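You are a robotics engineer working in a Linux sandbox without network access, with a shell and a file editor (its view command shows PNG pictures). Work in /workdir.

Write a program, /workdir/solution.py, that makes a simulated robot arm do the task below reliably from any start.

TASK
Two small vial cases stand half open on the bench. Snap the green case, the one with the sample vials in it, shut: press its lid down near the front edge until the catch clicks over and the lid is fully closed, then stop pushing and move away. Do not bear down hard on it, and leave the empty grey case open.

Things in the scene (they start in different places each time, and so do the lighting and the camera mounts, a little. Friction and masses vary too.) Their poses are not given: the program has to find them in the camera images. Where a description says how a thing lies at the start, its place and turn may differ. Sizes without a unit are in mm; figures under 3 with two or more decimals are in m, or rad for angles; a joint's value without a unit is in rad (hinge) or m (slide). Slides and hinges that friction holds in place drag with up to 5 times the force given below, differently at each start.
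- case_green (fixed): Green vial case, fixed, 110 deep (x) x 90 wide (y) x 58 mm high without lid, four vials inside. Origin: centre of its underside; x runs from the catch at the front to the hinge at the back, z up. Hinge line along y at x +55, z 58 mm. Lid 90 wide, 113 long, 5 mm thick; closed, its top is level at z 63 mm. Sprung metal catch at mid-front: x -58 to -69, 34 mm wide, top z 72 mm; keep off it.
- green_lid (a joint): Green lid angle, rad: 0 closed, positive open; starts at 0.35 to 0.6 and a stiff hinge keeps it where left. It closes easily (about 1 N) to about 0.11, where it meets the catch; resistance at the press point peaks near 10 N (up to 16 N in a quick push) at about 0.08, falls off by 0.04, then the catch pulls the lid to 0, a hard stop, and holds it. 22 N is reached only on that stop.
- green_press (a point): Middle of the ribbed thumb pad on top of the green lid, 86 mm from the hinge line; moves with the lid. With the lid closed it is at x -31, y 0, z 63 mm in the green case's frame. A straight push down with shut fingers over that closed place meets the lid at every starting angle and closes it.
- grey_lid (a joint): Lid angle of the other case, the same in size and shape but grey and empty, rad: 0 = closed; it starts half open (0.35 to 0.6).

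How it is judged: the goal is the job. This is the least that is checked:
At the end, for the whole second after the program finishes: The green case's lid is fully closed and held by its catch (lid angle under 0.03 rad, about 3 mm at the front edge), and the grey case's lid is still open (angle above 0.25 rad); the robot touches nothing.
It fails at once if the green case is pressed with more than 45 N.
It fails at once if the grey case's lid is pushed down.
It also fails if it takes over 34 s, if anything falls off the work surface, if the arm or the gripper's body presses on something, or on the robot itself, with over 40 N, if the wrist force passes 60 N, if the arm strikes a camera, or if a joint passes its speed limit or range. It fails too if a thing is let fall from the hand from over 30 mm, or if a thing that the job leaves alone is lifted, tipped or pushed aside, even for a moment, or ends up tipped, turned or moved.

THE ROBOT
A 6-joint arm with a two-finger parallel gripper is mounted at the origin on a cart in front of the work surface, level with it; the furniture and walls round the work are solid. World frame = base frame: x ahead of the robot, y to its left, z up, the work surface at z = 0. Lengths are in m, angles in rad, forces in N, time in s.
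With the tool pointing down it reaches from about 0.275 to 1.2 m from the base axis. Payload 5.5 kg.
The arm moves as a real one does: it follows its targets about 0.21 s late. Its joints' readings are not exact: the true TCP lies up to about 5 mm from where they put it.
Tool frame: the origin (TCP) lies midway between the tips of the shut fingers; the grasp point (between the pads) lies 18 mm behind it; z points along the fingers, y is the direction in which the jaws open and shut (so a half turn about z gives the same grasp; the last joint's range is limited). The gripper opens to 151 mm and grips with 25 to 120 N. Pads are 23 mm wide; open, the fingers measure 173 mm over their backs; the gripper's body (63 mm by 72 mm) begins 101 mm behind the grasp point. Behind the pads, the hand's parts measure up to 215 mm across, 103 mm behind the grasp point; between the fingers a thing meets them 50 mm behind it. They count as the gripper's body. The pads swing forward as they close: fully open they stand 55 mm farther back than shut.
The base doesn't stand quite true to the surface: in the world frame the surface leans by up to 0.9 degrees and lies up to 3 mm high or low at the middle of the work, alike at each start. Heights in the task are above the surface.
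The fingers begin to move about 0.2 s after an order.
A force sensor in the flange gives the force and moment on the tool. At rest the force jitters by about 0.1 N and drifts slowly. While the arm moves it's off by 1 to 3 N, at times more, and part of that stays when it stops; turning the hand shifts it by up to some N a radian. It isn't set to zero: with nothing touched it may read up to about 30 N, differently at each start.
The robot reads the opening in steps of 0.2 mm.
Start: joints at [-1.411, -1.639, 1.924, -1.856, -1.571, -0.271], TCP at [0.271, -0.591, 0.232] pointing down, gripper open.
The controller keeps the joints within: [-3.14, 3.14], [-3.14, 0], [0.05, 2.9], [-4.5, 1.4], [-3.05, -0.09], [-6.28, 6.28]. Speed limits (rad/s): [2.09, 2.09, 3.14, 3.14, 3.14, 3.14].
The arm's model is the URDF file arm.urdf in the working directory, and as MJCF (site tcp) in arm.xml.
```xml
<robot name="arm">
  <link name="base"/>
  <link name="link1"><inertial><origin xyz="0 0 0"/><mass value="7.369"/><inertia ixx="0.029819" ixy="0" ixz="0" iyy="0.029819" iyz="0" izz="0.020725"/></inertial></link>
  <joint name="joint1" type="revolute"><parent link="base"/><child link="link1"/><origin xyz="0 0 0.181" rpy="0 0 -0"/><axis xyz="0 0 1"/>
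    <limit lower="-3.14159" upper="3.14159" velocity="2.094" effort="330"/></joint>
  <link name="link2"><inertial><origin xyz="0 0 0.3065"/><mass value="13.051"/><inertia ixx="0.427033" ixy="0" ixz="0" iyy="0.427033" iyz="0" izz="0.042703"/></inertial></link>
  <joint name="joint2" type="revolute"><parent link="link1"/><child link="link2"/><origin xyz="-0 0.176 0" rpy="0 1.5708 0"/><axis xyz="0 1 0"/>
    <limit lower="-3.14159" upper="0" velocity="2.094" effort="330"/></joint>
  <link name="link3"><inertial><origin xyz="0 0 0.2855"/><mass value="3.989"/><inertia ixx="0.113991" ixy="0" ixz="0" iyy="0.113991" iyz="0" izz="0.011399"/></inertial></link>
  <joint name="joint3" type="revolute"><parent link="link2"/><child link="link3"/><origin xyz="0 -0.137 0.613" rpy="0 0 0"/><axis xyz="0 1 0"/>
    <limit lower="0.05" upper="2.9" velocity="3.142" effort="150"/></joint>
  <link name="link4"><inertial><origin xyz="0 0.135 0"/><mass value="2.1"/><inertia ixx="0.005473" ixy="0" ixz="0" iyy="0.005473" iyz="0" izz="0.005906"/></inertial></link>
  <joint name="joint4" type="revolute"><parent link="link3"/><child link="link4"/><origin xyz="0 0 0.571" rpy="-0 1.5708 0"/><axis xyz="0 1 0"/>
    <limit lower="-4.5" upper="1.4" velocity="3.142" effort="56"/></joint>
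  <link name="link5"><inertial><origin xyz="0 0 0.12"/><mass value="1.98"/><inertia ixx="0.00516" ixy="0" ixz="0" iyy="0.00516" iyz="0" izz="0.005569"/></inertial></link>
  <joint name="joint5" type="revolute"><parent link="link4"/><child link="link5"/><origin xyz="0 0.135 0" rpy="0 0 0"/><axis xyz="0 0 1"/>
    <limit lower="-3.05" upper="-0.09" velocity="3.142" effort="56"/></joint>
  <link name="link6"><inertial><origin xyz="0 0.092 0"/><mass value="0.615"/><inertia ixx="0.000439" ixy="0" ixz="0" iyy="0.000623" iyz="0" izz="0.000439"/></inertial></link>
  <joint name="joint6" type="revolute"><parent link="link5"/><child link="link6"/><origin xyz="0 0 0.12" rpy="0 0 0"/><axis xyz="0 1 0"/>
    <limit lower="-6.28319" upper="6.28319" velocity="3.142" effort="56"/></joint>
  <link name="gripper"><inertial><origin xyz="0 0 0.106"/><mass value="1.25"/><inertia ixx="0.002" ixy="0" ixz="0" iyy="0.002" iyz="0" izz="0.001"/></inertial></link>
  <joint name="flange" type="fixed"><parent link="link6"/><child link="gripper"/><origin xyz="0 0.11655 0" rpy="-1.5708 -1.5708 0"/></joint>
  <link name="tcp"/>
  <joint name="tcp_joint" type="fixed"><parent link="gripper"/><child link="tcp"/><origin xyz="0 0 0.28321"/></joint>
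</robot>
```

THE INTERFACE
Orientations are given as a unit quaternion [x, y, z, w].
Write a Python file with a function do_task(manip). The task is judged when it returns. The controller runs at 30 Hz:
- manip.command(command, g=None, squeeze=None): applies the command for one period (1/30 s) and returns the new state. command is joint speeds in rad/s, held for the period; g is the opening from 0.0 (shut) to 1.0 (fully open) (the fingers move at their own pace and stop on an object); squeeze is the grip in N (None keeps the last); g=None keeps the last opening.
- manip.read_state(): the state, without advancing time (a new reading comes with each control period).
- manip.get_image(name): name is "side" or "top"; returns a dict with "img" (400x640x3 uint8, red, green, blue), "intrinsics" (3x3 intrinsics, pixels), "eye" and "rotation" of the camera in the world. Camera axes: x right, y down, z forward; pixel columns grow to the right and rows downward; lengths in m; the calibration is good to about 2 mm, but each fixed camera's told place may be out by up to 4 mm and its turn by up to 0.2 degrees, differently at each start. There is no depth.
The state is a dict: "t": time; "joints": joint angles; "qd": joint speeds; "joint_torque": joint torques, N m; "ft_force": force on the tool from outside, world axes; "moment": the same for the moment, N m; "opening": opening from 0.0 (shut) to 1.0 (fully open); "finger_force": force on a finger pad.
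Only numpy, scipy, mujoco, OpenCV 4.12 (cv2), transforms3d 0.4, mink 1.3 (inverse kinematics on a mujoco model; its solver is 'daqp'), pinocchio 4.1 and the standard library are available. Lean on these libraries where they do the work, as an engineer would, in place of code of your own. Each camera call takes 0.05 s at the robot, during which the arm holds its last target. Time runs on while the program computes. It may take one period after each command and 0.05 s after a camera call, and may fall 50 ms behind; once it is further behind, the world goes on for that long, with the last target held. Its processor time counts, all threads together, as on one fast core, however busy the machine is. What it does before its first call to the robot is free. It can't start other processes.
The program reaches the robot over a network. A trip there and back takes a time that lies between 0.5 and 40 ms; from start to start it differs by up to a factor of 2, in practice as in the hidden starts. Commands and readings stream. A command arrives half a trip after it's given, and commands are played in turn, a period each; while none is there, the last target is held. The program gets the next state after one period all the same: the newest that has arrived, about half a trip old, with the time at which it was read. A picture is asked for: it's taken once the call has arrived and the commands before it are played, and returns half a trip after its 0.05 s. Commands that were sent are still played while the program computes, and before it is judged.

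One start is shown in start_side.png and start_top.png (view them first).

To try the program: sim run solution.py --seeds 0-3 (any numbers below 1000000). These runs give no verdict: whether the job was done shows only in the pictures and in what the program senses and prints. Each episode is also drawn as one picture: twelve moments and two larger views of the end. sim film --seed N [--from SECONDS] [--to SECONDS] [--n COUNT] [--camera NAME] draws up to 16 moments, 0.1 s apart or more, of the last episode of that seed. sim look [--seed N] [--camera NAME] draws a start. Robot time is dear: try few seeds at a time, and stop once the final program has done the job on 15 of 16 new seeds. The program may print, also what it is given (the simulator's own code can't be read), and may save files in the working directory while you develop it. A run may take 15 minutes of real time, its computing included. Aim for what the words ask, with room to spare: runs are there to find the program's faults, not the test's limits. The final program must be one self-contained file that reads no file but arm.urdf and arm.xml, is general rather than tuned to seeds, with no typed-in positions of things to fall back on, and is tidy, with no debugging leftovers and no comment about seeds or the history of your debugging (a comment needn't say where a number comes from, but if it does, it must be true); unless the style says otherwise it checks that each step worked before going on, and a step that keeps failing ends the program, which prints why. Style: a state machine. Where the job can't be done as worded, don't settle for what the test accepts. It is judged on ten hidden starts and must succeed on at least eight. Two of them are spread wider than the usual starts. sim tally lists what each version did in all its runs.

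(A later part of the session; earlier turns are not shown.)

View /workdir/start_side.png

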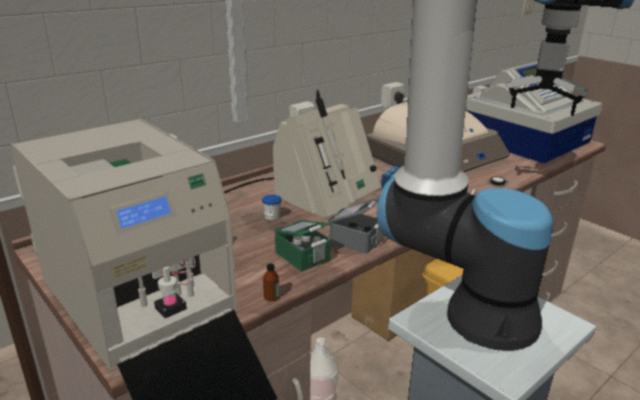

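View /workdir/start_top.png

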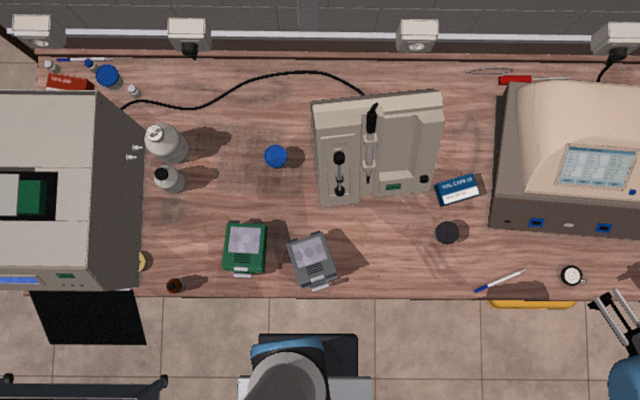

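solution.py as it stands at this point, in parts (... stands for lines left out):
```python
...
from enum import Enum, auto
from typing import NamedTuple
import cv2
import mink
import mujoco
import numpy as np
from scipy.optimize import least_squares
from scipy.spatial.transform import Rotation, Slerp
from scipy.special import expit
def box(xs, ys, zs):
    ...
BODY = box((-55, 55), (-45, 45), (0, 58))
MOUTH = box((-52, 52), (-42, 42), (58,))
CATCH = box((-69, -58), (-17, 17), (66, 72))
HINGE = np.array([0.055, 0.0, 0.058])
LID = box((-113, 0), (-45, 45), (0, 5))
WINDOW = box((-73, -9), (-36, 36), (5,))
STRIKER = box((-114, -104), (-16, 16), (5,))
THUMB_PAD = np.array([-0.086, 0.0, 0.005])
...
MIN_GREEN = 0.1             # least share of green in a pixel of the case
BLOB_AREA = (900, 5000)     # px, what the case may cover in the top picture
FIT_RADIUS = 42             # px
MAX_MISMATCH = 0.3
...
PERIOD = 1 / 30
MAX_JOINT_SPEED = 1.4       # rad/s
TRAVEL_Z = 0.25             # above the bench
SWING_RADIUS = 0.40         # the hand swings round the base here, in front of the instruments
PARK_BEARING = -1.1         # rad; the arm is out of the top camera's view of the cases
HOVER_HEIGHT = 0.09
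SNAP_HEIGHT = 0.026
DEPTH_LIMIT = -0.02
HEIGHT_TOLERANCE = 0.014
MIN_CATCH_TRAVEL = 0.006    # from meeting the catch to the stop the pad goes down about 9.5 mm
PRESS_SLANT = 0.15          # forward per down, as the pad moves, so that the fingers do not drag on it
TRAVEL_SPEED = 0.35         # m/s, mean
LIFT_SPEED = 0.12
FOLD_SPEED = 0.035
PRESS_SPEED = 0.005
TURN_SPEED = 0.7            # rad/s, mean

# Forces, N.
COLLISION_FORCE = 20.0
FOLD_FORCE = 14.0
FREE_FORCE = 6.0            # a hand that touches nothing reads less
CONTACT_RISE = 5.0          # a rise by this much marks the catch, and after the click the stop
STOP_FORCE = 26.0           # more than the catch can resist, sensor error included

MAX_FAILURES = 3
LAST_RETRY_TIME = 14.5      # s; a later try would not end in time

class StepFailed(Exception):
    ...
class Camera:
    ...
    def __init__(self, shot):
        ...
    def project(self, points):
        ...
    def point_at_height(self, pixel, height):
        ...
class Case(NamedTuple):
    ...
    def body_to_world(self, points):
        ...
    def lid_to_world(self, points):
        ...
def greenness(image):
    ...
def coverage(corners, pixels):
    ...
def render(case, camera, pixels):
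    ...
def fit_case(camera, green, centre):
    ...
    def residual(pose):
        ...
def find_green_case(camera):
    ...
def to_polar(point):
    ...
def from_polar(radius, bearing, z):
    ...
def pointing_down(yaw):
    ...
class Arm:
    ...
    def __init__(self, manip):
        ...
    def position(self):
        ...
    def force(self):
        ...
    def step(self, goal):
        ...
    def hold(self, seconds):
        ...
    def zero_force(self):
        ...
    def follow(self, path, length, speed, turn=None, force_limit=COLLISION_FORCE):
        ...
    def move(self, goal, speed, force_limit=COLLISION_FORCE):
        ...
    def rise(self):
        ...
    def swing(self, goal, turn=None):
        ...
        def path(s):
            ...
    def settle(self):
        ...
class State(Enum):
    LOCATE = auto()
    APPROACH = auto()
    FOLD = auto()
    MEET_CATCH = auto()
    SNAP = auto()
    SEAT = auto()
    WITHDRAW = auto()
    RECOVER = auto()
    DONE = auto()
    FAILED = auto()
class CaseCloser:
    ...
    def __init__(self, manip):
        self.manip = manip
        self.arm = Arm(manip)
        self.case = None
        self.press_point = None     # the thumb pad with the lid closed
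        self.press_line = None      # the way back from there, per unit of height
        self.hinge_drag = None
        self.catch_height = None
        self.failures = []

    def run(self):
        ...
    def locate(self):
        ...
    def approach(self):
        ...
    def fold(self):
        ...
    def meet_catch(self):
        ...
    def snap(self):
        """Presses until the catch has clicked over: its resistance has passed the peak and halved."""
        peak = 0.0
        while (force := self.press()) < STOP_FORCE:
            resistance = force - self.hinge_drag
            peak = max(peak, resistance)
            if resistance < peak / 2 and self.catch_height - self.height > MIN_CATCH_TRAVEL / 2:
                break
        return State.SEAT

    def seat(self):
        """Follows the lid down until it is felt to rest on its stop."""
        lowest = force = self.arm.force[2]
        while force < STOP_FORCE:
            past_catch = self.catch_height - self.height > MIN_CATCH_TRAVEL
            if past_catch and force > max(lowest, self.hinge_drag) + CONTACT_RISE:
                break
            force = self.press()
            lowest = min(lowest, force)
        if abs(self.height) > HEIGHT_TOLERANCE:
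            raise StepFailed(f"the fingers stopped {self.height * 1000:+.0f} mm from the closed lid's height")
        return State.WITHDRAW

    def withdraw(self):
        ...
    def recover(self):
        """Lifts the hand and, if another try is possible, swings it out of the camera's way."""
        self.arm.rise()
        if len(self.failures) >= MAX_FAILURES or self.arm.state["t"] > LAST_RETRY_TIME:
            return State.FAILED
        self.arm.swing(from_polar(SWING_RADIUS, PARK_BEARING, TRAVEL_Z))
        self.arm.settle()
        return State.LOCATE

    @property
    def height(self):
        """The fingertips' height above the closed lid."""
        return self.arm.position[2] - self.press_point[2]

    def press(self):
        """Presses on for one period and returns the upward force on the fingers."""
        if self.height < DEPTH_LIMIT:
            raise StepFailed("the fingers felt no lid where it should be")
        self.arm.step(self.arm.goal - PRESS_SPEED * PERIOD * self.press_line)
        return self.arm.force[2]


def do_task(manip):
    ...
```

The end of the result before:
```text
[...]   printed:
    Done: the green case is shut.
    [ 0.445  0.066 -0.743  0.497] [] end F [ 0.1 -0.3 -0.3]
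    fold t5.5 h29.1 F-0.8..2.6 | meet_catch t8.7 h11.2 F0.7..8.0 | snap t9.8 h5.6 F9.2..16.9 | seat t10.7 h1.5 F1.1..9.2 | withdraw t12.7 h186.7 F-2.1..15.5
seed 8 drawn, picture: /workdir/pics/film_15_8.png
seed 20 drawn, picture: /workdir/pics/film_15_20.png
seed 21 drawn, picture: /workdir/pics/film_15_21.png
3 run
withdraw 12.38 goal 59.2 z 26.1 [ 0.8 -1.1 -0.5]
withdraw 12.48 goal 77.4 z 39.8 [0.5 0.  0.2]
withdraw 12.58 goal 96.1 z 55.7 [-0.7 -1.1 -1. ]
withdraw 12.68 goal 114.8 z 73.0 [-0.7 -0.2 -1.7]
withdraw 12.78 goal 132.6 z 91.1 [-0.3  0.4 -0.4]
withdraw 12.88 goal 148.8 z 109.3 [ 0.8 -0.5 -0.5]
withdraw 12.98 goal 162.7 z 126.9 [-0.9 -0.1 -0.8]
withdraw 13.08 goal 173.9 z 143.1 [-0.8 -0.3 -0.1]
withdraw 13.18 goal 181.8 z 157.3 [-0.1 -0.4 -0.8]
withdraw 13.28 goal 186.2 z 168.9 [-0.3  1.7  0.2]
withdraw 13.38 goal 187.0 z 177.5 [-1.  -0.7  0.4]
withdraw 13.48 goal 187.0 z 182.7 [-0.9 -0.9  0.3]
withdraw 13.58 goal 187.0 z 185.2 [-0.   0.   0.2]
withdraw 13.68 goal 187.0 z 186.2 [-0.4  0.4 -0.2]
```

```bash
cd /workdir; python - <<'E'
s=open('solution.py').read()
def rep(a,b):
    global s
    assert s.count(a)==1,a
    s=s.replace(a,b)
rep("""            if resistance < peak / 2 and self.catch_height - self.height > MIN_CATCH_TRAVEL / 2:""","""            if resistance < peak / 2 and self.catch_travel > MIN_CATCH_TRAVEL / 2:""")
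rep("""            past_catch = self.catch_height - self.height > MIN_CATCH_TRAVEL
            if past_catch and force""","""            if self.catch_travel > MIN_CATCH_TRAVEL and force""")
rep("""        if abs(self.height) > HEIGHT""","""        if self.catch_travel <= MIN_CATCH_TRAVEL:
            raise StepFailed("the fingers met something hard that did not give way like the catch")
        if abs(self.height) > HEIGHT""")
rep("""        return State.WITHDRAW
""","""        self.latched = True
        return State.WITHDRAW
""")
rep("        self.catch_height = None\n","        self.catch_height = None\n        self.latched = False\n")
rep("        return State.LOCATE\n","        return State.WITHDRAW if self.latched else State.LOCATE\n")
rep("    def press(self):",'''    @property
    def catch_travel(self):
        """How far the fingertips have gone down since the lid met the catch."""
        return self.catch_height - self.height

    def press(self):''')
rep("FREE_FORCE = 6.0","FREE_FORCE = 8.0")
open('solution.py','w').write(s)
E
sim film --seed 8 --from 5 --to 13 --n 4 --camera side; cat solution.py logtail.py > logged.py; sim run logged.py --seeds 1000-1007
```

```text
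picture: /workdir/pics/part_0_8.png
seed 1000: ran (13.77 s, 0.51 s of it while the program computed)
  peaks (forces smoothed over 0.04 s; joint_speed as a share of its limit): {'wrist_N': 18.33, 'joint_speed': 0.34}
  printed:
    Done: the green case is shut.
    [ 0.438 -0.227 -0.035  0.546] [] end F [-0.3  0.  -0.9]
    fold t5.5 h28.8 F-0.8..1.4 | meet_catch t8.5 h12.3 F-0.1..7.3 | snap t9.6 h7.1 F6.5..16.6 | seat t10.4 h2.9 F0.1..8.2 | withdraw t12.3 h186.7 F-2.7..14.8
seed 1001: ran (13.85 s, 0.32 s of it while the program computed)
  peaks (forces smoothed over 0.04 s; joint_speed as a share of its limit): {'wrist_N': 17.92, 'joint_speed': 0.45}
  printed:
    Done: the green case is shut.
    [ 0.444 -0.025 -0.072  0.358] [] end F [-0.1 -0.8  0.2]
    fold t5.4 h28.9 F-0.9..1.1 | meet_catch t8.5 h11.6 F-0.0..7.2 | snap t9.8 h5.6 F8.5..17.1 | seat t10.4 h2.0 F0.5..8.2 | withdraw t12.4 h186.6 F-1.9..15.9
seed 1002: ran (13.68 s, 0.45 s of it while the program computed)
  peaks (forces smoothed over 0.04 s; joint_speed as a share of its limit): {'wrist_N': 17.71, 'joint_speed': 0.36}
  printed:
    Done: the green case is shut.
    [ 0.411 -0.178 -0.081  0.399] [] end F [-0.3 -0.8 -0.6]
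    fold t5.3 h28.9 F-1.5..1.1 | meet_catch t8.4 h11.8 F-0.8..6.3 | snap t9.5 h6.8 F7.2..16.2 | seat t10.3 h2.4 F0.3..9.0 | withdraw t12.2 h186.7 F-2.4..14.1
seed 1003: ran (14.55 s, 0.35 s of it while the program computed)
  peaks (forces smoothed over 0.04 s; joint_speed as a share of its limit): {'wrist_N': 19.44, 'joint_speed': 0.49}
  printed:
    Done: the green case is shut.
    [0.426 0.129 0.038 0.51 ] [] end F [-0.2 -0.   1.5]
    fold t5.8 h28.9 F-0.1..4.3 | meet_catch t9.1 h10.7 F2.8..8.9 | snap t10.3 h5.2 F10.1..19.7 | seat t11.1 h1.0 F3.5..10.9 | withdraw t13.1 h186.6 F-0.5..17.6
seed 1004: ran (14.34 s, 0.34 s of it while the program computed)
  peaks (forces smoothed over 0.04 s; joint_speed as a share of its limit): {'wrist_N': 18.46, 'joint_speed': 0.48}
  printed:
    Done: the green case is shut.
    [ 0.49   0.082 -0.363  0.545] [] end F [-0.2 -0.2  0.1]
    fold t5.8 h28.9 F0.1..4.0 | meet_catch t8.9 h11.4 F1.8..8.7 | snap t10.2 h5.2 F9.7..18.2 | seat t10.9 h1.8 F3.0..9.3 | withdraw t12.9 h186.7 F-1.2..16.2
seed 1005: ran (14.59 s, 0.53 s of it while the program computed)
  peaks (forces smoothed over 0.04 s; joint_speed as a share of its limit): {'wrist_N': 16.22, 'joint_speed': 0.48}
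  printed:
    Done: the green case is shut.
    [0.548 0.156 0.265 0.404] [] end F [-0.5 -0.7 -0.9]
    fold t6.1 h28.9 F-1.1..1.0 | meet_catch t9.1 h12.2 F-1.1..5.5 | snap t10.4 h6.1 F6.6..15.0 | seat t11.2 h2.1 F-0.6..6.5 | withdraw t13.2 h186.7 F-2.5..12.7
seed 1006: ran (13.26 s, 0.29 s of it while the program computed)
  peaks (forces smoothed over 0.04 s; joint_speed as a share of its limit): {'wrist_N': 17.99, 'joint_speed': 0.4}
  printed:
    Done: the green case is shut.
    [ 0.492 -0.233 -0.465  0.443] [] end F [-0.1 -0.3 -0.9]
    fold t5.0 h29.1 F-0.7..3.6 | meet_catch t7.9 h13.0 F1.2..8.5 | snap t9.1 h6.9 F8.4..16.4 | seat t9.8 h3.4 F1.3..9.1 | withdraw t11.8 h186.7 F-1.8..16.7
seed 1007: ran (13.62 s, 0.54 s of it while the program computed)
  peaks (forces smoothed over 0.04 s; joint_speed as a share of its limit): {'wrist_N': 18.97, 'joint_speed': 0.41}
  printed:
    Done: the green case is shut.
    [ 0.471 -0.175 -0.477  0.302] [] end F [ 0.1 -0.9  0. ]
    fold t5.3 h28.9 F-0.4..2.6 | meet_catch t8.3 h12.4 F0.7..8.5 | snap t9.4 h6.9 F8.5..17.7 | seat t10.2 h2.9 F1.1..9.1 | withdraw t12.2 h186.7 F-2.2..15.5
seed 1000 drawn, picture: /workdir/pics/film_23_1000.png
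seed 1001 drawn, picture: /workdir/pics/film_23_1001.png
seed 1002 drawn, picture: /workdir/pics/film_23_1002.png
seed 1003 drawn, picture: /workdir/pics/film_23_1003.png
seed 1004 drawn, picture: /workdir/pics/film_23_1004.png
seed 1005 drawn, picture: /workdir/pics/film_23_1005.png
seed 1006 drawn, picture: /workdir/pics/film_23_1006.png
seed 1007 drawn, picture: /workdir/pics/film_23_1007.png
8 run
```

View /workdir/pics/part_0_8.png

```bash
cd /workdir; cat solution.py; python -m pyflakes solution.py 2>&1 | head -3
```

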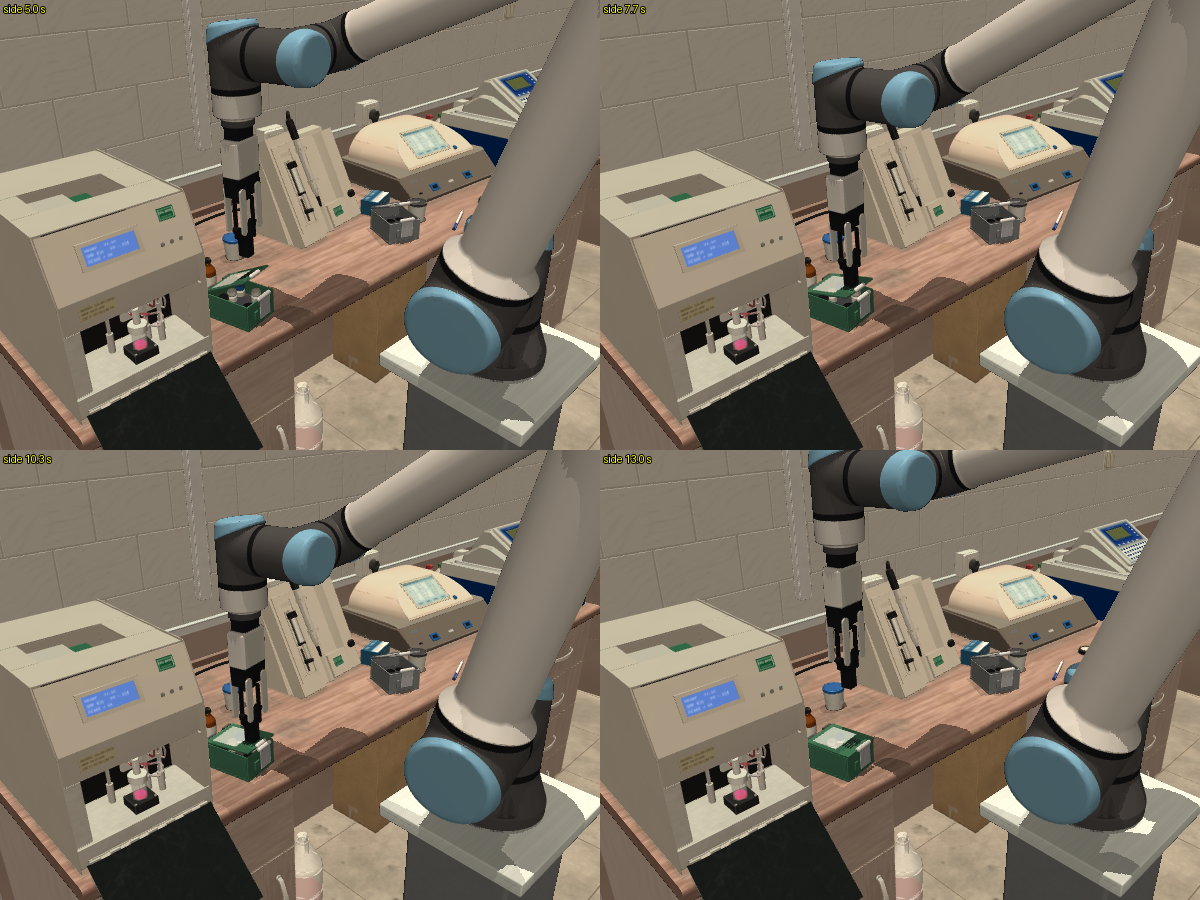

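```text
"""Snaps the green vial case shut.

The case is found by fitting its shape to the green in the top camera's picture. The shut
fingers then fold its lid down and press it slowly through the catch, guided by the wrist force.

LOCATE -> APPROACH -> FOLD -> MEET_CATCH -> SNAP -> SEAT -> WITHDRAW -> DONE
A step that fails leads to RECOVER, which backs off and starts again, or ends in FAILED.
"""
from enum import Enum, auto
from typing import NamedTuple

import cv2
import mink
import mujoco
import numpy as np
from scipy.optimize import least_squares
from scipy.spatial.transform import Rotation, Slerp
from scipy.special import expit


def box(xs, ys, zs):
    """Corners, in m, of a box whose limits are given in mm."""
    return np.array([[x, y, z] for x in xs for y in ys for z in zs]) / 1000.0


# The case's shape. The lid's parts are in a frame on the hinge line that turns with the lid.
BODY = box((-55, 55), (-45, 45), (0, 58))
MOUTH = box((-52, 52), (-42, 42), (58,))
CATCH = box((-69, -58), (-17, 17), (66, 72))
HINGE = np.array([0.055, 0.0, 0.058])
LID = box((-113, 0), (-45, 45), (0, 5))
WINDOW = box((-73, -9), (-36, 36), (5,))
STRIKER = box((-114, -104), (-16, 16), (5,))
THUMB_PAD = np.array([-0.086, 0.0, 0.005])

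# Vision.
MIN_GREEN = 0.1             # least share of green in a pixel of the case
BLOB_AREA = (900, 5000)     # px, what the case may cover in the top picture
FIT_RADIUS = 42             # px
MAX_MISMATCH = 0.3

# Motion. Heights are the fingertips', above the closed lid unless they say otherwise.
PERIOD = 1 / 30
MAX_JOINT_SPEED = 1.4       # rad/s
TRAVEL_Z = 0.25             # above the bench
SWING_RADIUS = 0.40         # the hand swings round the base here, in front of the instruments
PARK_BEARING = -1.1         # rad; the arm is out of the top camera's view of the cases
HOVER_HEIGHT = 0.09
SNAP_HEIGHT = 0.026
DEPTH_LIMIT = -0.02
HEIGHT_TOLERANCE = 0.014
MIN_CATCH_TRAVEL = 0.006    # from meeting the catch to the stop the pad goes down about 9.5 mm
PRESS_SLANT = 0.15          # forward per down, as the pad moves, so that the fingers do not drag on it
TRAVEL_SPEED = 0.35         # m/s, mean
LIFT_SPEED = 0.12
FOLD_SPEED = 0.035
PRESS_SPEED = 0.005
TURN_SPEED = 0.7            # rad/s, mean

# Forces, N.
COLLISION_FORCE = 20.0
FOLD_FORCE = 14.0
FREE_FORCE = 8.0            # a hand that touches nothing reads less
CONTACT_RISE = 5.0          # a rise by this much marks the catch, and after the click the stop
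STOP_FORCE = 26.0           # more than the catch can resist, sensor error included

MAX_FAILURES = 3
LAST_RETRY_TIME = 14.5      # s; a later try would not end in time


class StepFailed(Exception):
    """A step did not have the effect that it should have."""


class Camera:
    """A picture together with its calibration."""

    def __init__(self, shot):
        self.image = shot["img"]
        self.intrinsics = np.asarray(shot["intrinsics"])
        self.eye = np.asarray(shot["eye"])
        self.axes = Rotation.from_quat(shot["rotation"]).as_matrix()

    def project(self, points):
        rays = (points - self.eye) @ self.axes @ self.intrinsics.T
        return rays[:, :2] / rays[:, 2:]

    def point_at_height(self, pixel, height):
        ray = self.axes @ np.linalg.solve(self.intrinsics, [*pixel, 1.0])
        return self.eye + ray * (height - self.eye[2]) / ray[2]


class Case(NamedTuple):
    """Where a case stands and how far its lid is open."""

    x: float
    y: float
    yaw: float
    lid: float

    def body_to_world(self, points):
        return Rotation.from_rotvec([0, 0, self.yaw]).apply(points) + [self.x, self.y, 0.0]

    def lid_to_world(self, points):
        return self.body_to_world(Rotation.from_rotvec([0, self.lid, 0]).apply(points) + HINGE)


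def greenness(image):
    """Each pixel's excess of green as a share of its brightness, which shadows change little."""
    red, green, blue = cv2.GaussianBlur(image.astype(np.float32), (0, 0), 0.6).transpose(2, 0, 1)
    return (green - np.maximum(red, (red + blue) / 2)) / (green + 10.0)


def coverage(corners, pixels):
    """1 for pixels inside the convex outline of the corners, 0 outside, with a soft edge."""
    outline = corners[cv2.convexHull(corners.astype(np.float32), returnPoints=False)[:, 0]]
    edges = np.roll(outline, -1, axis=0) - outline
    inward = np.c_[-edges[:, 1], edges[:, 0]] / np.linalg.norm(edges, axis=1, keepdims=True)
    depth = inward @ pixels.T - np.sum(inward * outline, axis=1, keepdims=True)
    return expit(depth.min(axis=0) / 0.45)


def render(case, camera, pixels):
    """How green, from 0 to 1, the case would make the pixels of a picture taken from above."""
    layers = [(case.body_to_world(BODY), 1.0), (case.body_to_world(MOUTH), 0.2),
              (case.body_to_world(CATCH), 0.0), (case.lid_to_world(LID), 1.0),
              (case.lid_to_world(WINDOW), 0.0), (case.lid_to_world(STRIKER), 0.0)]
    picture = np.zeros(len(pixels))
    for corners, value in layers:
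        picture += coverage(camera.project(corners), pixels) * (value - picture)
    return picture


def fit_case(camera, green, centre):
    """Fits a case to the green round a pixel. Returns its mismatch, from 0 to 1, and the case."""
    rows, cols = np.indices(green.shape)
    near = np.hypot(cols - centre[0], rows - centre[1]) < FIT_RADIUS
    pixels, patch = np.c_[cols[near], rows[near]].astype(float), green[near]
    seen = np.clip(patch / (0.7 * np.median(patch[patch > MIN_GREEN])), 0.0, 1.0)

    def residual(pose):
        return render(Case(*pose), camera, pixels) - seen

    x, y, _ = camera.point_at_height(centre, HINGE[2])
    guesses = [(x, y, yaw, 0.45) for yaw in np.linspace(-np.pi, np.pi, 24, endpoint=False)]
    guesses.sort(key=lambda pose: np.sum(residual(pose) ** 2))
    limits = ([-np.inf, -np.inf, -np.inf, 0.0], [np.inf, np.inf, np.inf, 0.8])
    fits = [least_squares(residual, guess, bounds=limits, x_scale=[0.002, 0.002, 0.04, 0.06],
                          ftol=1e-3, max_nfev=20) for guess in guesses[:3]]
    best = min(fits, key=lambda fit: fit.cost)
    return 2 * best.cost / np.sum(seen ** 2 + (seen + best.fun) ** 2), Case(*best.x)


def find_green_case(camera):
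    """The green patch that is most like the case."""
    green = greenness(camera.image)
    mask = (green > MIN_GREEN).astype(np.uint8)
    mask = cv2.morphologyEx(mask, cv2.MORPH_CLOSE, np.ones((5, 5), np.uint8))
    outlines, _ = cv2.findContours(mask, cv2.RETR_EXTERNAL, cv2.CHAIN_APPROX_SIMPLE)
    fits = [fit_case(camera, green, cv2.minAreaRect(hull)[0]) for hull in map(cv2.convexHull, outlines)
            if BLOB_AREA[0] < cv2.contourArea(hull) < BLOB_AREA[1]]
    mismatch, case = min(fits, default=(1.0, None))
    if mismatch > MAX_MISMATCH:
        raise StepFailed(f"nothing in view looks like the green case (best mismatch {mismatch:.2f})")
    return case


def to_polar(point):
    return np.array([np.hypot(point[0], point[1]), np.arctan2(point[1], point[0]), point[2]])


def from_polar(radius, bearing, z):
    return np.array([radius * np.cos(bearing), radius * np.sin(bearing), z])


def pointing_down(yaw):
    """The tool's turn with the fingers down and the jaws' direction across the heading yaw."""
    return Rotation.from_euler("xz", [np.pi, yaw])


class Arm:
    """Moves the tool with the fingers shut and keeps track of the force on it."""

    def __init__(self, manip):
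        self.manip = manip
        model = mujoco.MjModel.from_xml_path("arm.xml")
        self.target = mink.Configuration(model)
        self.measured = mink.Configuration(model)
        self.task = mink.FrameTask("tcp", "site", position_cost=1.0, orientation_cost=0.5)
        speeds = {model.joint(i).name: MAX_JOINT_SPEED for i in range(model.njnt)}
        self.limits = [mink.ConfigurationLimit(model), mink.VelocityLimit(model, speeds)]
        self.state = manip.read_state()
        self.target.update(self.state["joints"])
        pose = self.target.get_transform_frame_to_world("tcp", "site")
        self.goal = pose.translation()
        self.turn = Rotation.from_matrix(pose.rotation().as_matrix())
        self.force_zero = np.asarray(self.state["ft_force"])

    @property
    def position(self):
        self.measured.update(self.state["joints"])
        return self.measured.get_transform_frame_to_world("tcp", "site").translation()

    @property
    def force(self):
        return self.state["ft_force"] - self.force_zero

    def step(self, goal):
        """Spends one period steering the tool to the goal."""
        self.goal = np.array(goal)
        turn = mink.SO3.from_matrix(self.turn.as_matrix())
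        self.task.set_target(mink.SE3.from_rotation_and_translation(turn, self.goal))
        speeds = mink.solve_ik(self.target, [self.task], PERIOD, "daqp", damping=1e-6, limits=self.limits)
        self.target.integrate_inplace(speeds, PERIOD)
        self.state = self.manip.command(speeds, g=0.0)

    def hold(self, seconds):
        for _ in range(round(seconds / PERIOD)):
            self.step(self.goal)

    def zero_force(self):
        readings = []
        for _ in range(6):
            self.step(self.goal)
            readings.append(self.state["ft_force"])
        self.force_zero = np.mean(readings, axis=0)

    def follow(self, path, length, speed, turn=None, force_limit=COLLISION_FORCE):
        """Moves smoothly along path(0..1), and fails if the force passes the limit."""
        turn = self.turn if turn is None else turn
        turns = Slerp([0, 1], Rotation.concatenate([self.turn, turn]))
        seconds = max(length / speed, (turn * self.turn.inv()).magnitude() / TURN_SPEED, 0.3)
        for progress in (1 - np.cos(np.linspace(0, np.pi, round(seconds / PERIOD) + 1)[1:])) / 2:
            self.turn = turns(progress)
            self.step(path(progress))
            if np.linalg.norm(self.force) > force_limit:
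                raise StepFailed(f"the hand met something at {self.position.round(3)}")

    def move(self, goal, speed, force_limit=COLLISION_FORCE):
        """Moves in a straight line."""
        start, way = self.goal, goal - self.goal
        self.follow(lambda s: start + s * way, np.linalg.norm(way), speed, force_limit=force_limit)

    def rise(self):
        """Lifts straight up to the travel height, whatever force the fingers start under."""
        self.move(np.array([*self.goal[:2], TRAVEL_Z]), LIFT_SPEED, force_limit=np.inf)

    def swing(self, goal, turn=None):
        """Moves round the base, drawing in towards the swing radius on the way."""
        start, end = to_polar(self.goal), to_polar(goal)

        def path(s):
            radius, bearing, z = start + s * (end - start)
            return from_polar(radius + 3 * s * (1 - s) * (SWING_RADIUS - radius), bearing, z)

        points = np.array([path(s) for s in np.linspace(0, 1, 30)])
        self.follow(path, np.linalg.norm(np.diff(points, axis=0), axis=1).sum(), TRAVEL_SPEED, turn)

    def settle(self):
        """Waits for the arm to catch up with its goal."""
        for _ in range(round(1.5 / PERIOD)):
            self.step(self.goal)
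            if np.linalg.norm(self.position - self.goal) < 0.002 and np.abs(self.state["qd"]).max() < 0.01:
                return
        raise StepFailed("the arm did not reach its goal")


class State(Enum):
    LOCATE = auto()
    APPROACH = auto()
    FOLD = auto()
    MEET_CATCH = auto()
    SNAP = auto()
    SEAT = auto()
    WITHDRAW = auto()
    RECOVER = auto()
    DONE = auto()
    FAILED = auto()


class CaseCloser:
    """The state machine: each state's method does its step and returns the next state."""

    def __init__(self, manip):
        self.manip = manip
        self.arm = Arm(manip)
        self.case = None
        self.press_point = None     # the thumb pad with the lid closed
        self.press_line = None      # the way back from there, per unit of height
        self.hinge_drag = None
        self.catch_height = None
        self.latched = False
        self.failures = []

    def run(self):
        steps = {State.LOCATE: self.locate, State.APPROACH: self.approach, State.FOLD: self.fold,
                 State.MEET_CATCH: self.meet_catch, State.SNAP: self.snap, State.SEAT: self.seat,
                 State.WITHDRAW: self.withdraw, State.RECOVER: self.recover}
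        state = State.LOCATE
        while state in steps:
            try:
                state = steps[state]()
            except StepFailed as reason:
                self.failures.append(f"{state.name}: {reason}")
                state = State.FAILED if state is State.RECOVER else State.RECOVER
        if state is State.DONE:
            print("Done: the green case is shut.")
        else:
            print("Gave up. " + "; ".join(self.failures))

    def locate(self):
        self.case = find_green_case(Camera(self.manip.get_image("top")))
        self.press_point = self.case._replace(lid=0.0).lid_to_world(THUMB_PAD)
        self.press_line = Rotation.from_rotvec([0, 0, self.case.yaw]).apply([PRESS_SLANT, 0.0, 1.0])
        return State.APPROACH

    def approach(self):
        """Brings the shut fingers over the thumb pad of the open lid."""
        x, y, _ = self.case.lid_to_world(THUMB_PAD)
        self.arm.swing(np.array([x, y, TRAVEL_Z]), pointing_down(self.case.yaw))
        self.arm.move(np.array([x, y, self.press_point[2] + HOVER_HEIGHT]), LIFT_SPEED)
        self.arm.settle()
        if self.arm.state["opening"] > 0.05:
            raise StepFailed("the fingers did not shut")
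        self.arm.zero_force()
        return State.FOLD

    def fold(self):
        """Pushes the lid down to a little short of the catch."""
        self.arm.move(self.press_point + SNAP_HEIGHT * self.press_line, FOLD_SPEED, force_limit=FOLD_FORCE)
        return State.MEET_CATCH

    def meet_catch(self):
        """Presses slowly until the force rises above the drag of the hinge."""
        forces = [self.press()]
        while forces[-1] < np.median(forces) + CONTACT_RISE:
            forces.append(self.press())
        self.hinge_drag = np.median(forces)
        self.catch_height = self.height
        return State.SNAP

    def snap(self):
        """Presses until the catch has clicked over: its resistance has passed the peak and halved."""
        peak = 0.0
        while (force := self.press()) < STOP_FORCE:
            resistance = force - self.hinge_drag
            peak = max(peak, resistance)
            if resistance < peak / 2 and self.catch_travel > MIN_CATCH_TRAVEL / 2:
                break
        return State.SEAT

    def seat(self):
        """Follows the lid down until it is felt to rest on its stop."""
        lowest = force = self.arm.force[2]
        while force < STOP_FORCE:
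            if self.catch_travel > MIN_CATCH_TRAVEL and force > max(lowest, self.hinge_drag) + CONTACT_RISE:
                break
            force = self.press()
            lowest = min(lowest, force)
        if self.catch_travel <= MIN_CATCH_TRAVEL:
            raise StepFailed("the fingers met something hard that did not give way like the catch")
        if abs(self.height) > HEIGHT_TOLERANCE:
            raise StepFailed(f"the fingers stopped {self.height * 1000:+.0f} mm from the closed lid's height")
        self.latched = True
        return State.WITHDRAW

    def withdraw(self):
        self.arm.rise()
        self.arm.settle()
        if np.linalg.norm(self.arm.force) > FREE_FORCE:
            raise StepFailed("the hand still touches something")
        return State.DONE

    def recover(self):
        """Lifts the hand and, if another try is possible, swings it out of the camera's way."""
        self.arm.rise()
        if len(self.failures) >= MAX_FAILURES or self.arm.state["t"] > LAST_RETRY_TIME:
            return State.FAILED
        self.arm.swing(from_polar(SWING_RADIUS, PARK_BEARING, TRAVEL_Z))
        self.arm.settle()
        return State.WITHDRAW if self.latched else State.LOCATE

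    @property
    def height(self):
        """The fingertips' height above the closed lid."""
        return self.arm.position[2] - self.press_point[2]

    @property
    def catch_travel(self):
        """How far the fingertips have gone down since the lid met the catch."""
        return self.catch_height - self.height

    def press(self):
        """Presses on for one period and returns the upward force on the fingers."""
        if self.height < DEPTH_LIMIT:
            raise StepFailed("the fingers felt no lid where it should be")
        self.arm.step(self.arm.goal - PRESS_SPEED * PERIOD * self.press_line)
        return self.arm.force[2]


def do_task(manip):
    CaseCloser(manip).run()
```

```bash
cd /workdir; python - <<'E'
s=open('solution.py').read()
a=s.index("    def hold(");b=s.index("    def zero_force")
s=s[:a]+s[b:]
s=s.replace("# the hand swings round the base here, in front of the instruments","# swings curve in towards this radius, in front of the instruments")
s=s.replace("# from meeting the catch to the stop the pad goes down about 9.5 mm","# from meeting the catch to the stop the pad goes down about 9.5 mm")
open('solution.py','w').write(s)
E
cat solution.py logtail.py - > fault.py <<'E'
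_find=find_green_case; _n=[0]
def find_green_case(c):
    k=_find(c); _n[0]+=1
    return k._replace(x=k.x-.022*np.cos(k.yaw),y=k.y-.022*np.sin(k.yaw)) if _n[0]==1 else k
E
sim run fault.py --seeds 3
for s in $(seq 100 159); do sim look --seed $s --camera top; done | sed 's/picture: //' > looks.txt
cat > dev4.py <<'E'
import glob,pickle
from solution import *
import solution as S
cap=pickle.load(open(sorted(glob.glob('data/cap*'))[1],'rb'))['top']
f=S.fit_case;R=[]
def g(*a):
    r=f(*a);R.append(r[0]);return r
S.fit_case=g;T=[];best=[];sec=[];C=[]
for p in open('looks.txt').read().split():
    R.clear();c=Camera(dict(cap,img=cv2.imread(p)[...,::-1].copy()));k=find_green_case(c);R.sort();best.append(R[0]);sec+=R[1:];C.append(k)
    A,Y=np.meshgrid(np.arange(20,-140,-1.),np.arange(70,-70,-1.),indexing='ij')
    uv=c.project(k.lid_to_world(np.stack([A.ravel(),Y.ravel(),0*A.ravel()+5],1)/1e3)).reshape(*A.shape,2).astype(np.float32)
    t=cv2.remap(c.image,uv[...,0],uv[...,1],cv2.INTER_CUBIC);cv2.circle(t,(70,106),2,(255,0,0),-1);T.append(t)
print(max(best),min(sec),np.min(C,0),np.max(C,0))
cv2.imwrite('z.png',np.vstack([np.hstack(T[r*12:r*12+12]) for r in range(5)])[...,::-1])
E
OMP_NUM_THREADS=1 python dev4.py
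```

View /workdir/z.png

```text
seed 3: ran (24.79 s, 0.77 s of it while the program computed)
  peaks (forces smoothed over 0.04 s; joint_speed as a share of its limit): {'wrist_N': 36.7, 'joint_speed': 0.61}
  printed:
    Gave up. SEAT: the fingers met something hard that did not give way like the catch; SEAT: the fingers met something hard that did not give way like the catch
    [ 0.448 -0.11  -0.185  0.   ] ['SEAT: the fingers met something hard that did not give way like the catch', 'SEAT: the fingers met something hard that did not give way like the catch'] end F [ 1.3 -0.8  1.2]
    fold t5.2 h28.9 F-0.6..4.0 | meet_catch t7.4 h16.2 F1.8..8.1 | snap t8.8 h10.3 F9.5..28.6 | recover t11.8 h187.0 F-2.7..34.3 | locate t11.8 h187.0 F0.0..0.0 | approach t14.7 h90.1 F-1.7..2.6 | fold t16.6 h28.9 F-1.0..1.7 | meet_catch t20.6 h7.0 F-0.4..5.8 | snap t21.3 h3.9 F4.0..12.0 | recover t23.4 h175.7 F-1.7..34.5
seed 3 drawn, picture: /workdir/pics/film_24_3.png
1 run
0.09320663722051044 0.41347707078956025 [ 0.39970415 -0.29605597 -0.72424879  0.29303894] [0.60428968 0.28383164 0.67186876 0.60323633]
```

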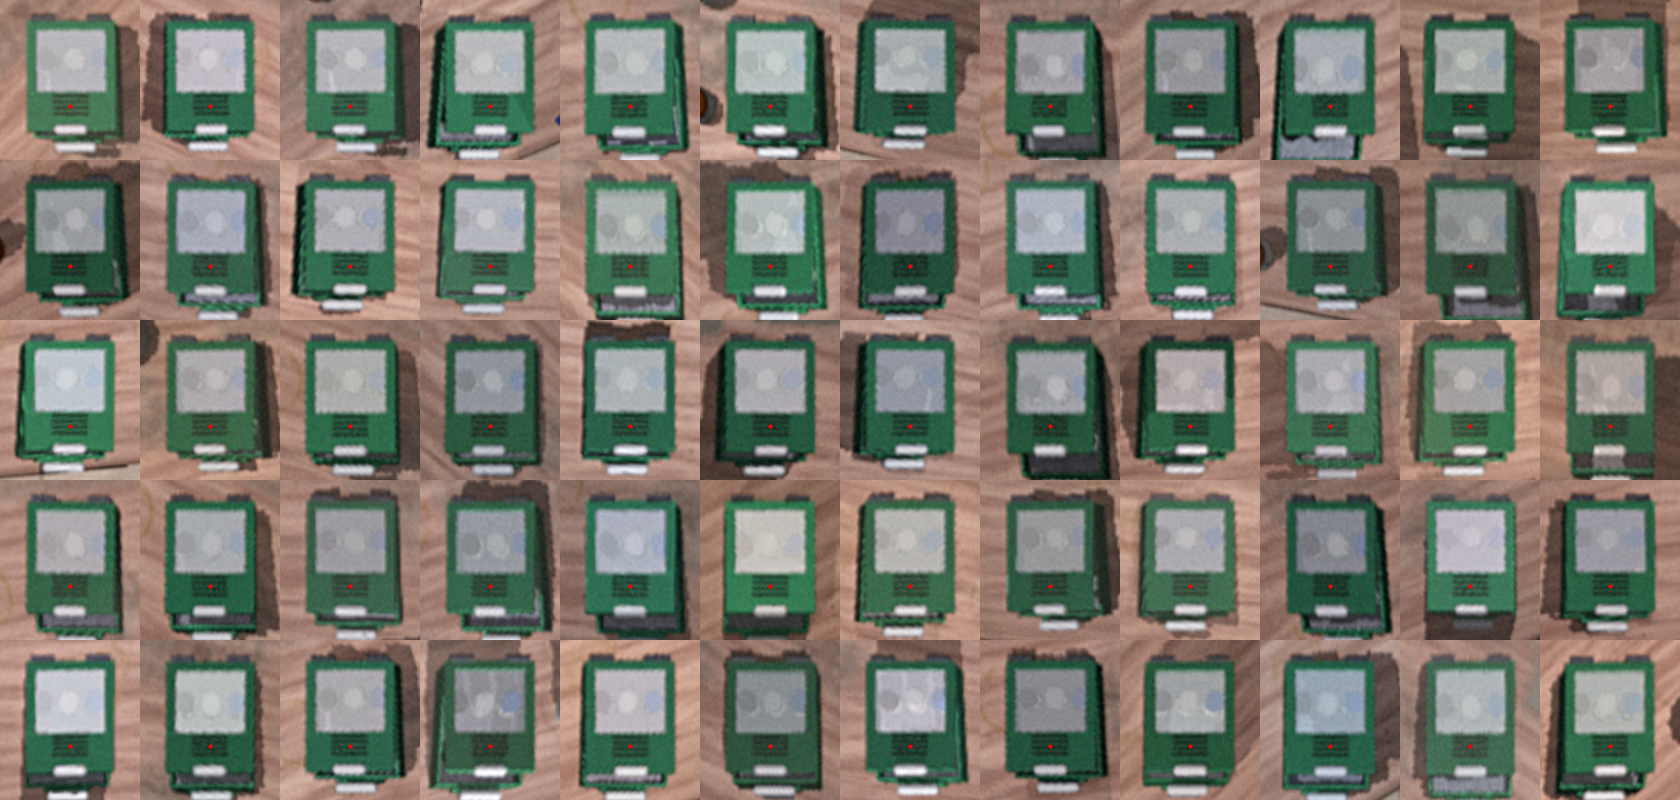

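```bash
cd /workdir; python - <<'E'
s=open('solution.py').read()
s=s.replace("        self.catch_height = None\n","        self.catch_height = -np.inf\n")
s=s.replace("        self.catch_height = self.height\n","        # An earlier try may have left the lid part of the way through the catch.\n        self.catch_height = max(self.catch_height, self.height)\n")
open('solution.py','w').write(s)
E
tail -4 fault.py > ft.txt; cat solution.py logtail.py ft.txt > fault.py; sim run fault.py --seeds 3
```

```text
seed 3: ran (24.77 s, 0.58 s of it while the program computed)
  peaks (forces smoothed over 0.04 s; joint_speed as a share of its limit): {'wrist_N': 36.98, 'joint_speed': 0.61}
  printed:
    Done: the green case is shut.
    [ 0.448 -0.11  -0.185  0.   ] ['SEAT: the fingers met something hard that did not give way like the catch'] end F [0.9 0.1 0. ]
    fold t5.2 h28.9 F-0.6..3.9 | meet_catch t7.4 h16.2 F1.8..8.3 | snap t8.7 h10.3 F9.1..28.1 | recover t11.8 h187.0 F-2.7..34.7 | locate t11.8 h187.0 F0.0..0.0 | approach t14.5 h90.1 F-1.7..1.7 | fold t16.4 h28.9 F-1.7..1.4 | meet_catch t20.4 h7.0 F-0.4..6.9 | snap t20.9 h4.8 F6.7..12.9 | seat t21.4 h2.4 F3.3..8.7 | withdraw t23.3 h186.7 F-1.4..16.0
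seed 3 drawn, picture: /workdir/pics/film_25_3.png
1 run
```

```bash
cd /workdir; sim run solution.py --seeds 5000-5007 | grep -v printed; sim run solution.py --seeds 5008-5015 | grep -v printed; sim tally
python - <<'E'
import cv2,glob,numpy as np
fs=[glob.glob(f'pics/film_*_{s}.png')[0] for s in range(5000,5016)]
T=[cv2.resize(cv2.imread(f)[675:][160:340,760:1060],None,fx=1.6,fy=1.6,interpolation=cv2.INTER_CUBIC) for f in fs]
cv2.imwrite('z.png',np.vstack([np.hstack(T[r*4:r*4+4]) for r in range(4)]))
E
```

View /workdir/z.png

```text
seed 5000: ran (13.3 s, 0.49 s of it while the program computed)
  peaks (forces smoothed over 0.04 s; joint_speed as a share of its limit): {'wrist_N': 20.15, 'joint_speed': 0.39}
    Done: the green case is shut.
seed 5001: ran (13.72 s, 0.35 s of it while the program computed)
  peaks (forces smoothed over 0.04 s; joint_speed as a share of its limit): {'wrist_N': 17.5, 'joint_speed': 0.31}
    Done: the green case is shut.
seed 5002: ran (14.53 s, 0.33 s of it while the program computed)
  peaks (forces smoothed over 0.04 s; joint_speed as a share of its limit): {'wrist_N': 17.83, 'joint_speed': 0.49}
    Done: the green case is shut.
seed 5003: ran (14.44 s, 0.33 s of it while the program computed)
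  peaks (forces smoothed over 0.04 s; joint_speed as a share of its limit): {'wrist_N': 18.48, 'joint_speed': 0.49}
    Done: the green case is shut.
seed 5004: ran (13.01 s, 0.07 s of it while the program computed)
  peaks (forces smoothed over 0.04 s; joint_speed as a share of its limit): {'wrist_N': 17.51, 'joint_speed': 0.36}
    Done: the green case is shut.
seed 5005: ran (13.87 s, 0.53 s of it while the program computed)
  peaks (forces smoothed over 0.04 s; joint_speed as a share of its limit): {'wrist_N': 18.95, 'joint_speed': 0.42}
    Done: the green case is shut.
seed 5006: ran (14.86 s, 0.62 s of it while the program computed)
  peaks (forces smoothed over 0.04 s; joint_speed as a share of its limit): {'wrist_N': 19.4, 'joint_speed': 0.49}
    Done: the green case is shut.
seed 5007: ran (13.71 s, 0.83 s of it while the program computed)
  peaks (forces smoothed over 0.04 s; joint_speed as a share of its limit): {'wrist_N': 19.75, 'joint_speed': 0.38}
    Done: the green case is shut.
seed 5000 drawn, picture: /workdir/pics/film_33_5000.png
seed 5001 drawn, picture: /workdir/pics/film_33_5001.png
seed 5002 drawn, picture: /workdir/pics/film_33_5002.png
seed 5003 drawn, picture: /workdir/pics/film_33_5003.png
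seed 5004 drawn, picture: /workdir/pics/film_33_5004.png
seed 5005 drawn, picture: /workdir/pics/film_33_5005.png
seed 5006 drawn, picture: /workdir/pics/film_33_5006.png
seed 5007 drawn, picture: /workdir/pics/film_33_5007.png
8 run
seed 5008: ran (14.72 s, 0.65 s of it while the program computed)
  peaks (forces smoothed over 0.04 s; joint_speed as a share of its limit): {'wrist_N': 18.18, 'joint_speed': 0.48}
    Done: the green case is shut.
seed 5009: ran (13.03 s, 0.26 s of it while the program computed)
  peaks (forces smoothed over 0.04 s; joint_speed as a share of its limit): {'wrist_N': 18.93, 'joint_speed': 0.37}
    Done: the green case is shut.
seed 5010: ran (13.48 s, 0.54 s of it while the program computed)
  peaks (forces smoothed over 0.04 s; joint_speed as a share of its limit): {'wrist_N': 17.0, 'joint_speed': 0.42}
    Done: the green case is shut.
seed 5011: ran (14.71 s, 0.6 s of it while the program computed)
  peaks (forces smoothed over 0.04 s; joint_speed as a share of its limit): {'wrist_N': 17.99, 'joint_speed': 0.49}
    Done: the green case is shut.
seed 5012: ran (14.78 s, 0.34 s of it while the program computed)
  peaks (forces smoothed over 0.04 s; joint_speed as a share of its limit): {'wrist_N': 17.94, 'joint_speed': 0.49}
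    Done: the green case is shut.
seed 5013: ran (14.81 s, 0.78 s of it while the program computed)
  peaks (forces smoothed over 0.04 s; joint_speed as a share of its limit): {'wrist_N': 20.37, 'joint_speed': 0.47}
    Done: the green case is shut.
seed 5014: ran (14.76 s, 0.35 s of it while the program computed)
  peaks (forces smoothed over 0.04 s; joint_speed as a share of its limit): {'wrist_N': 18.29, 'joint_speed': 0.49}
    Done: the green case is shut.
seed 5015: ran (13.87 s, 0.53 s of it while the program computed)
  peaks (forces smoothed over 0.04 s; joint_speed as a share of its limit): {'wrist_N': 18.8, 'joint_speed': 0.41}
    Done: the green case is shut.
seed 5008 drawn, picture: /workdir/pics/film_41_5008.png
seed 5009 drawn, picture: /workdir/pics/film_41_5009.png
seed 5010 drawn, picture: /workdir/pics/film_41_5010.png
seed 5011 drawn, picture: /workdir/pics/film_41_5011.png
seed 5012 drawn, picture: /workdir/pics/film_41_5012.png
seed 5013 drawn, picture: /workdir/pics/film_41_5013.png
seed 5014 drawn, picture: /workdir/pics/film_41_5014.png
seed 5015 drawn, picture: /workdir/pics/film_41_5015.png
8 run
version 1, capture.py: 6 runs, on seeds 0-5; peak wrist force 0 N, highest fall 0 mm, largest shift of a thing to be left alone 0 mm
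version 2, logged.py: 2 runs, on seeds 0-1; peak wrist force 21 N, highest fall 0 mm, largest shift of a thing to be left alone 0 mm
version 3, logged.py: 7 runs, on seeds 1-4,8,20-21; peak wrist force 20 N, highest fall 0 mm, largest shift of a thing to be left alone 0 mm
version 4, logged.py: 8 runs, on seeds 1000-1007; peak wrist force 19 N, highest fall 0 mm, largest shift of a thing to be left alone 0 mm
version 5, fault.py: 1 runs, on seeds 3; peak wrist force 37 N, highest fall 0 mm, largest shift of a thing to be left alone 0 mm
version 6, fault.py: 1 runs, on seeds 3; peak wrist force 37 N, highest fall 0 mm, largest shift of a thing to be left alone 0 mm
version 7, solution.py as it stands: 16 runs, on seeds 5000-5015; peak wrist force 20 N, highest fall 0 mm, largest shift of a thing to be left alone 0 mm
```

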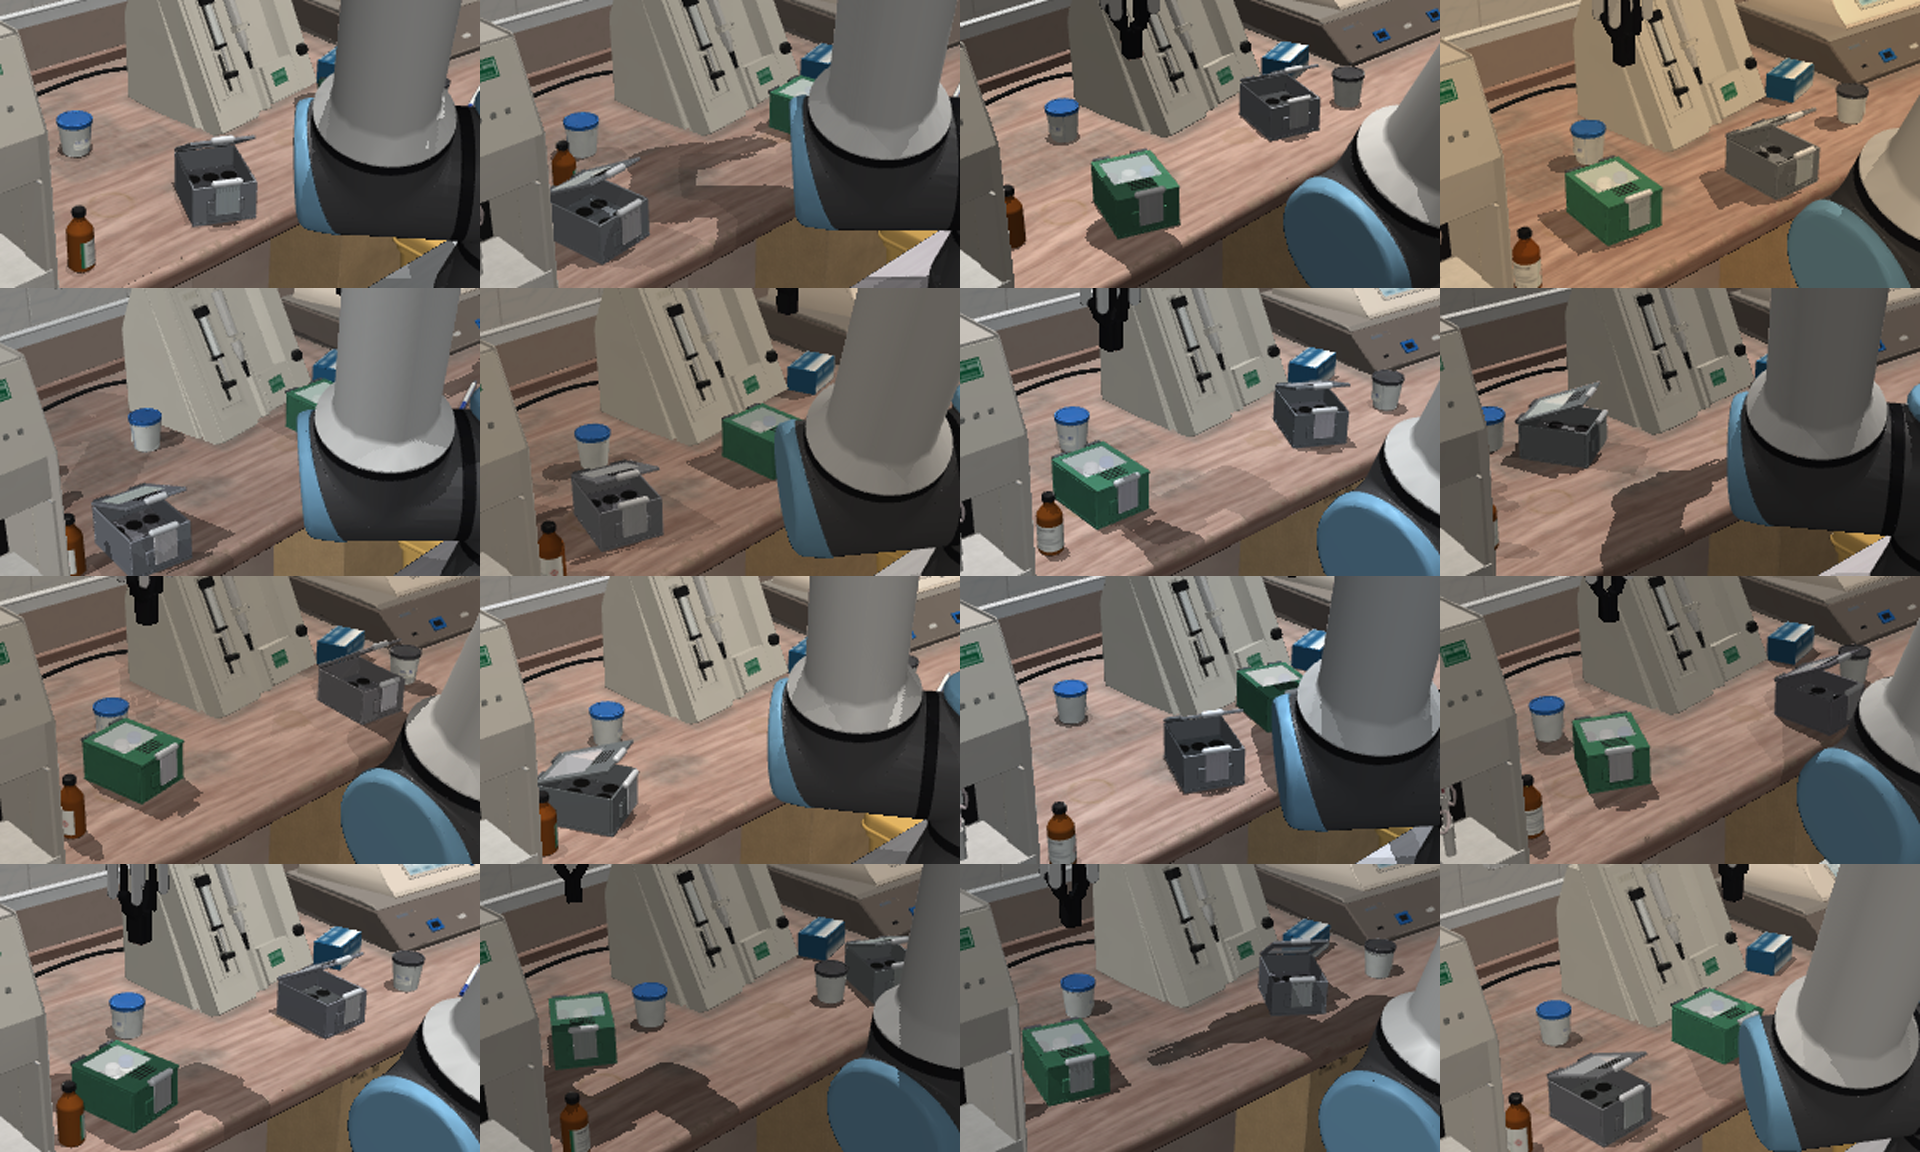

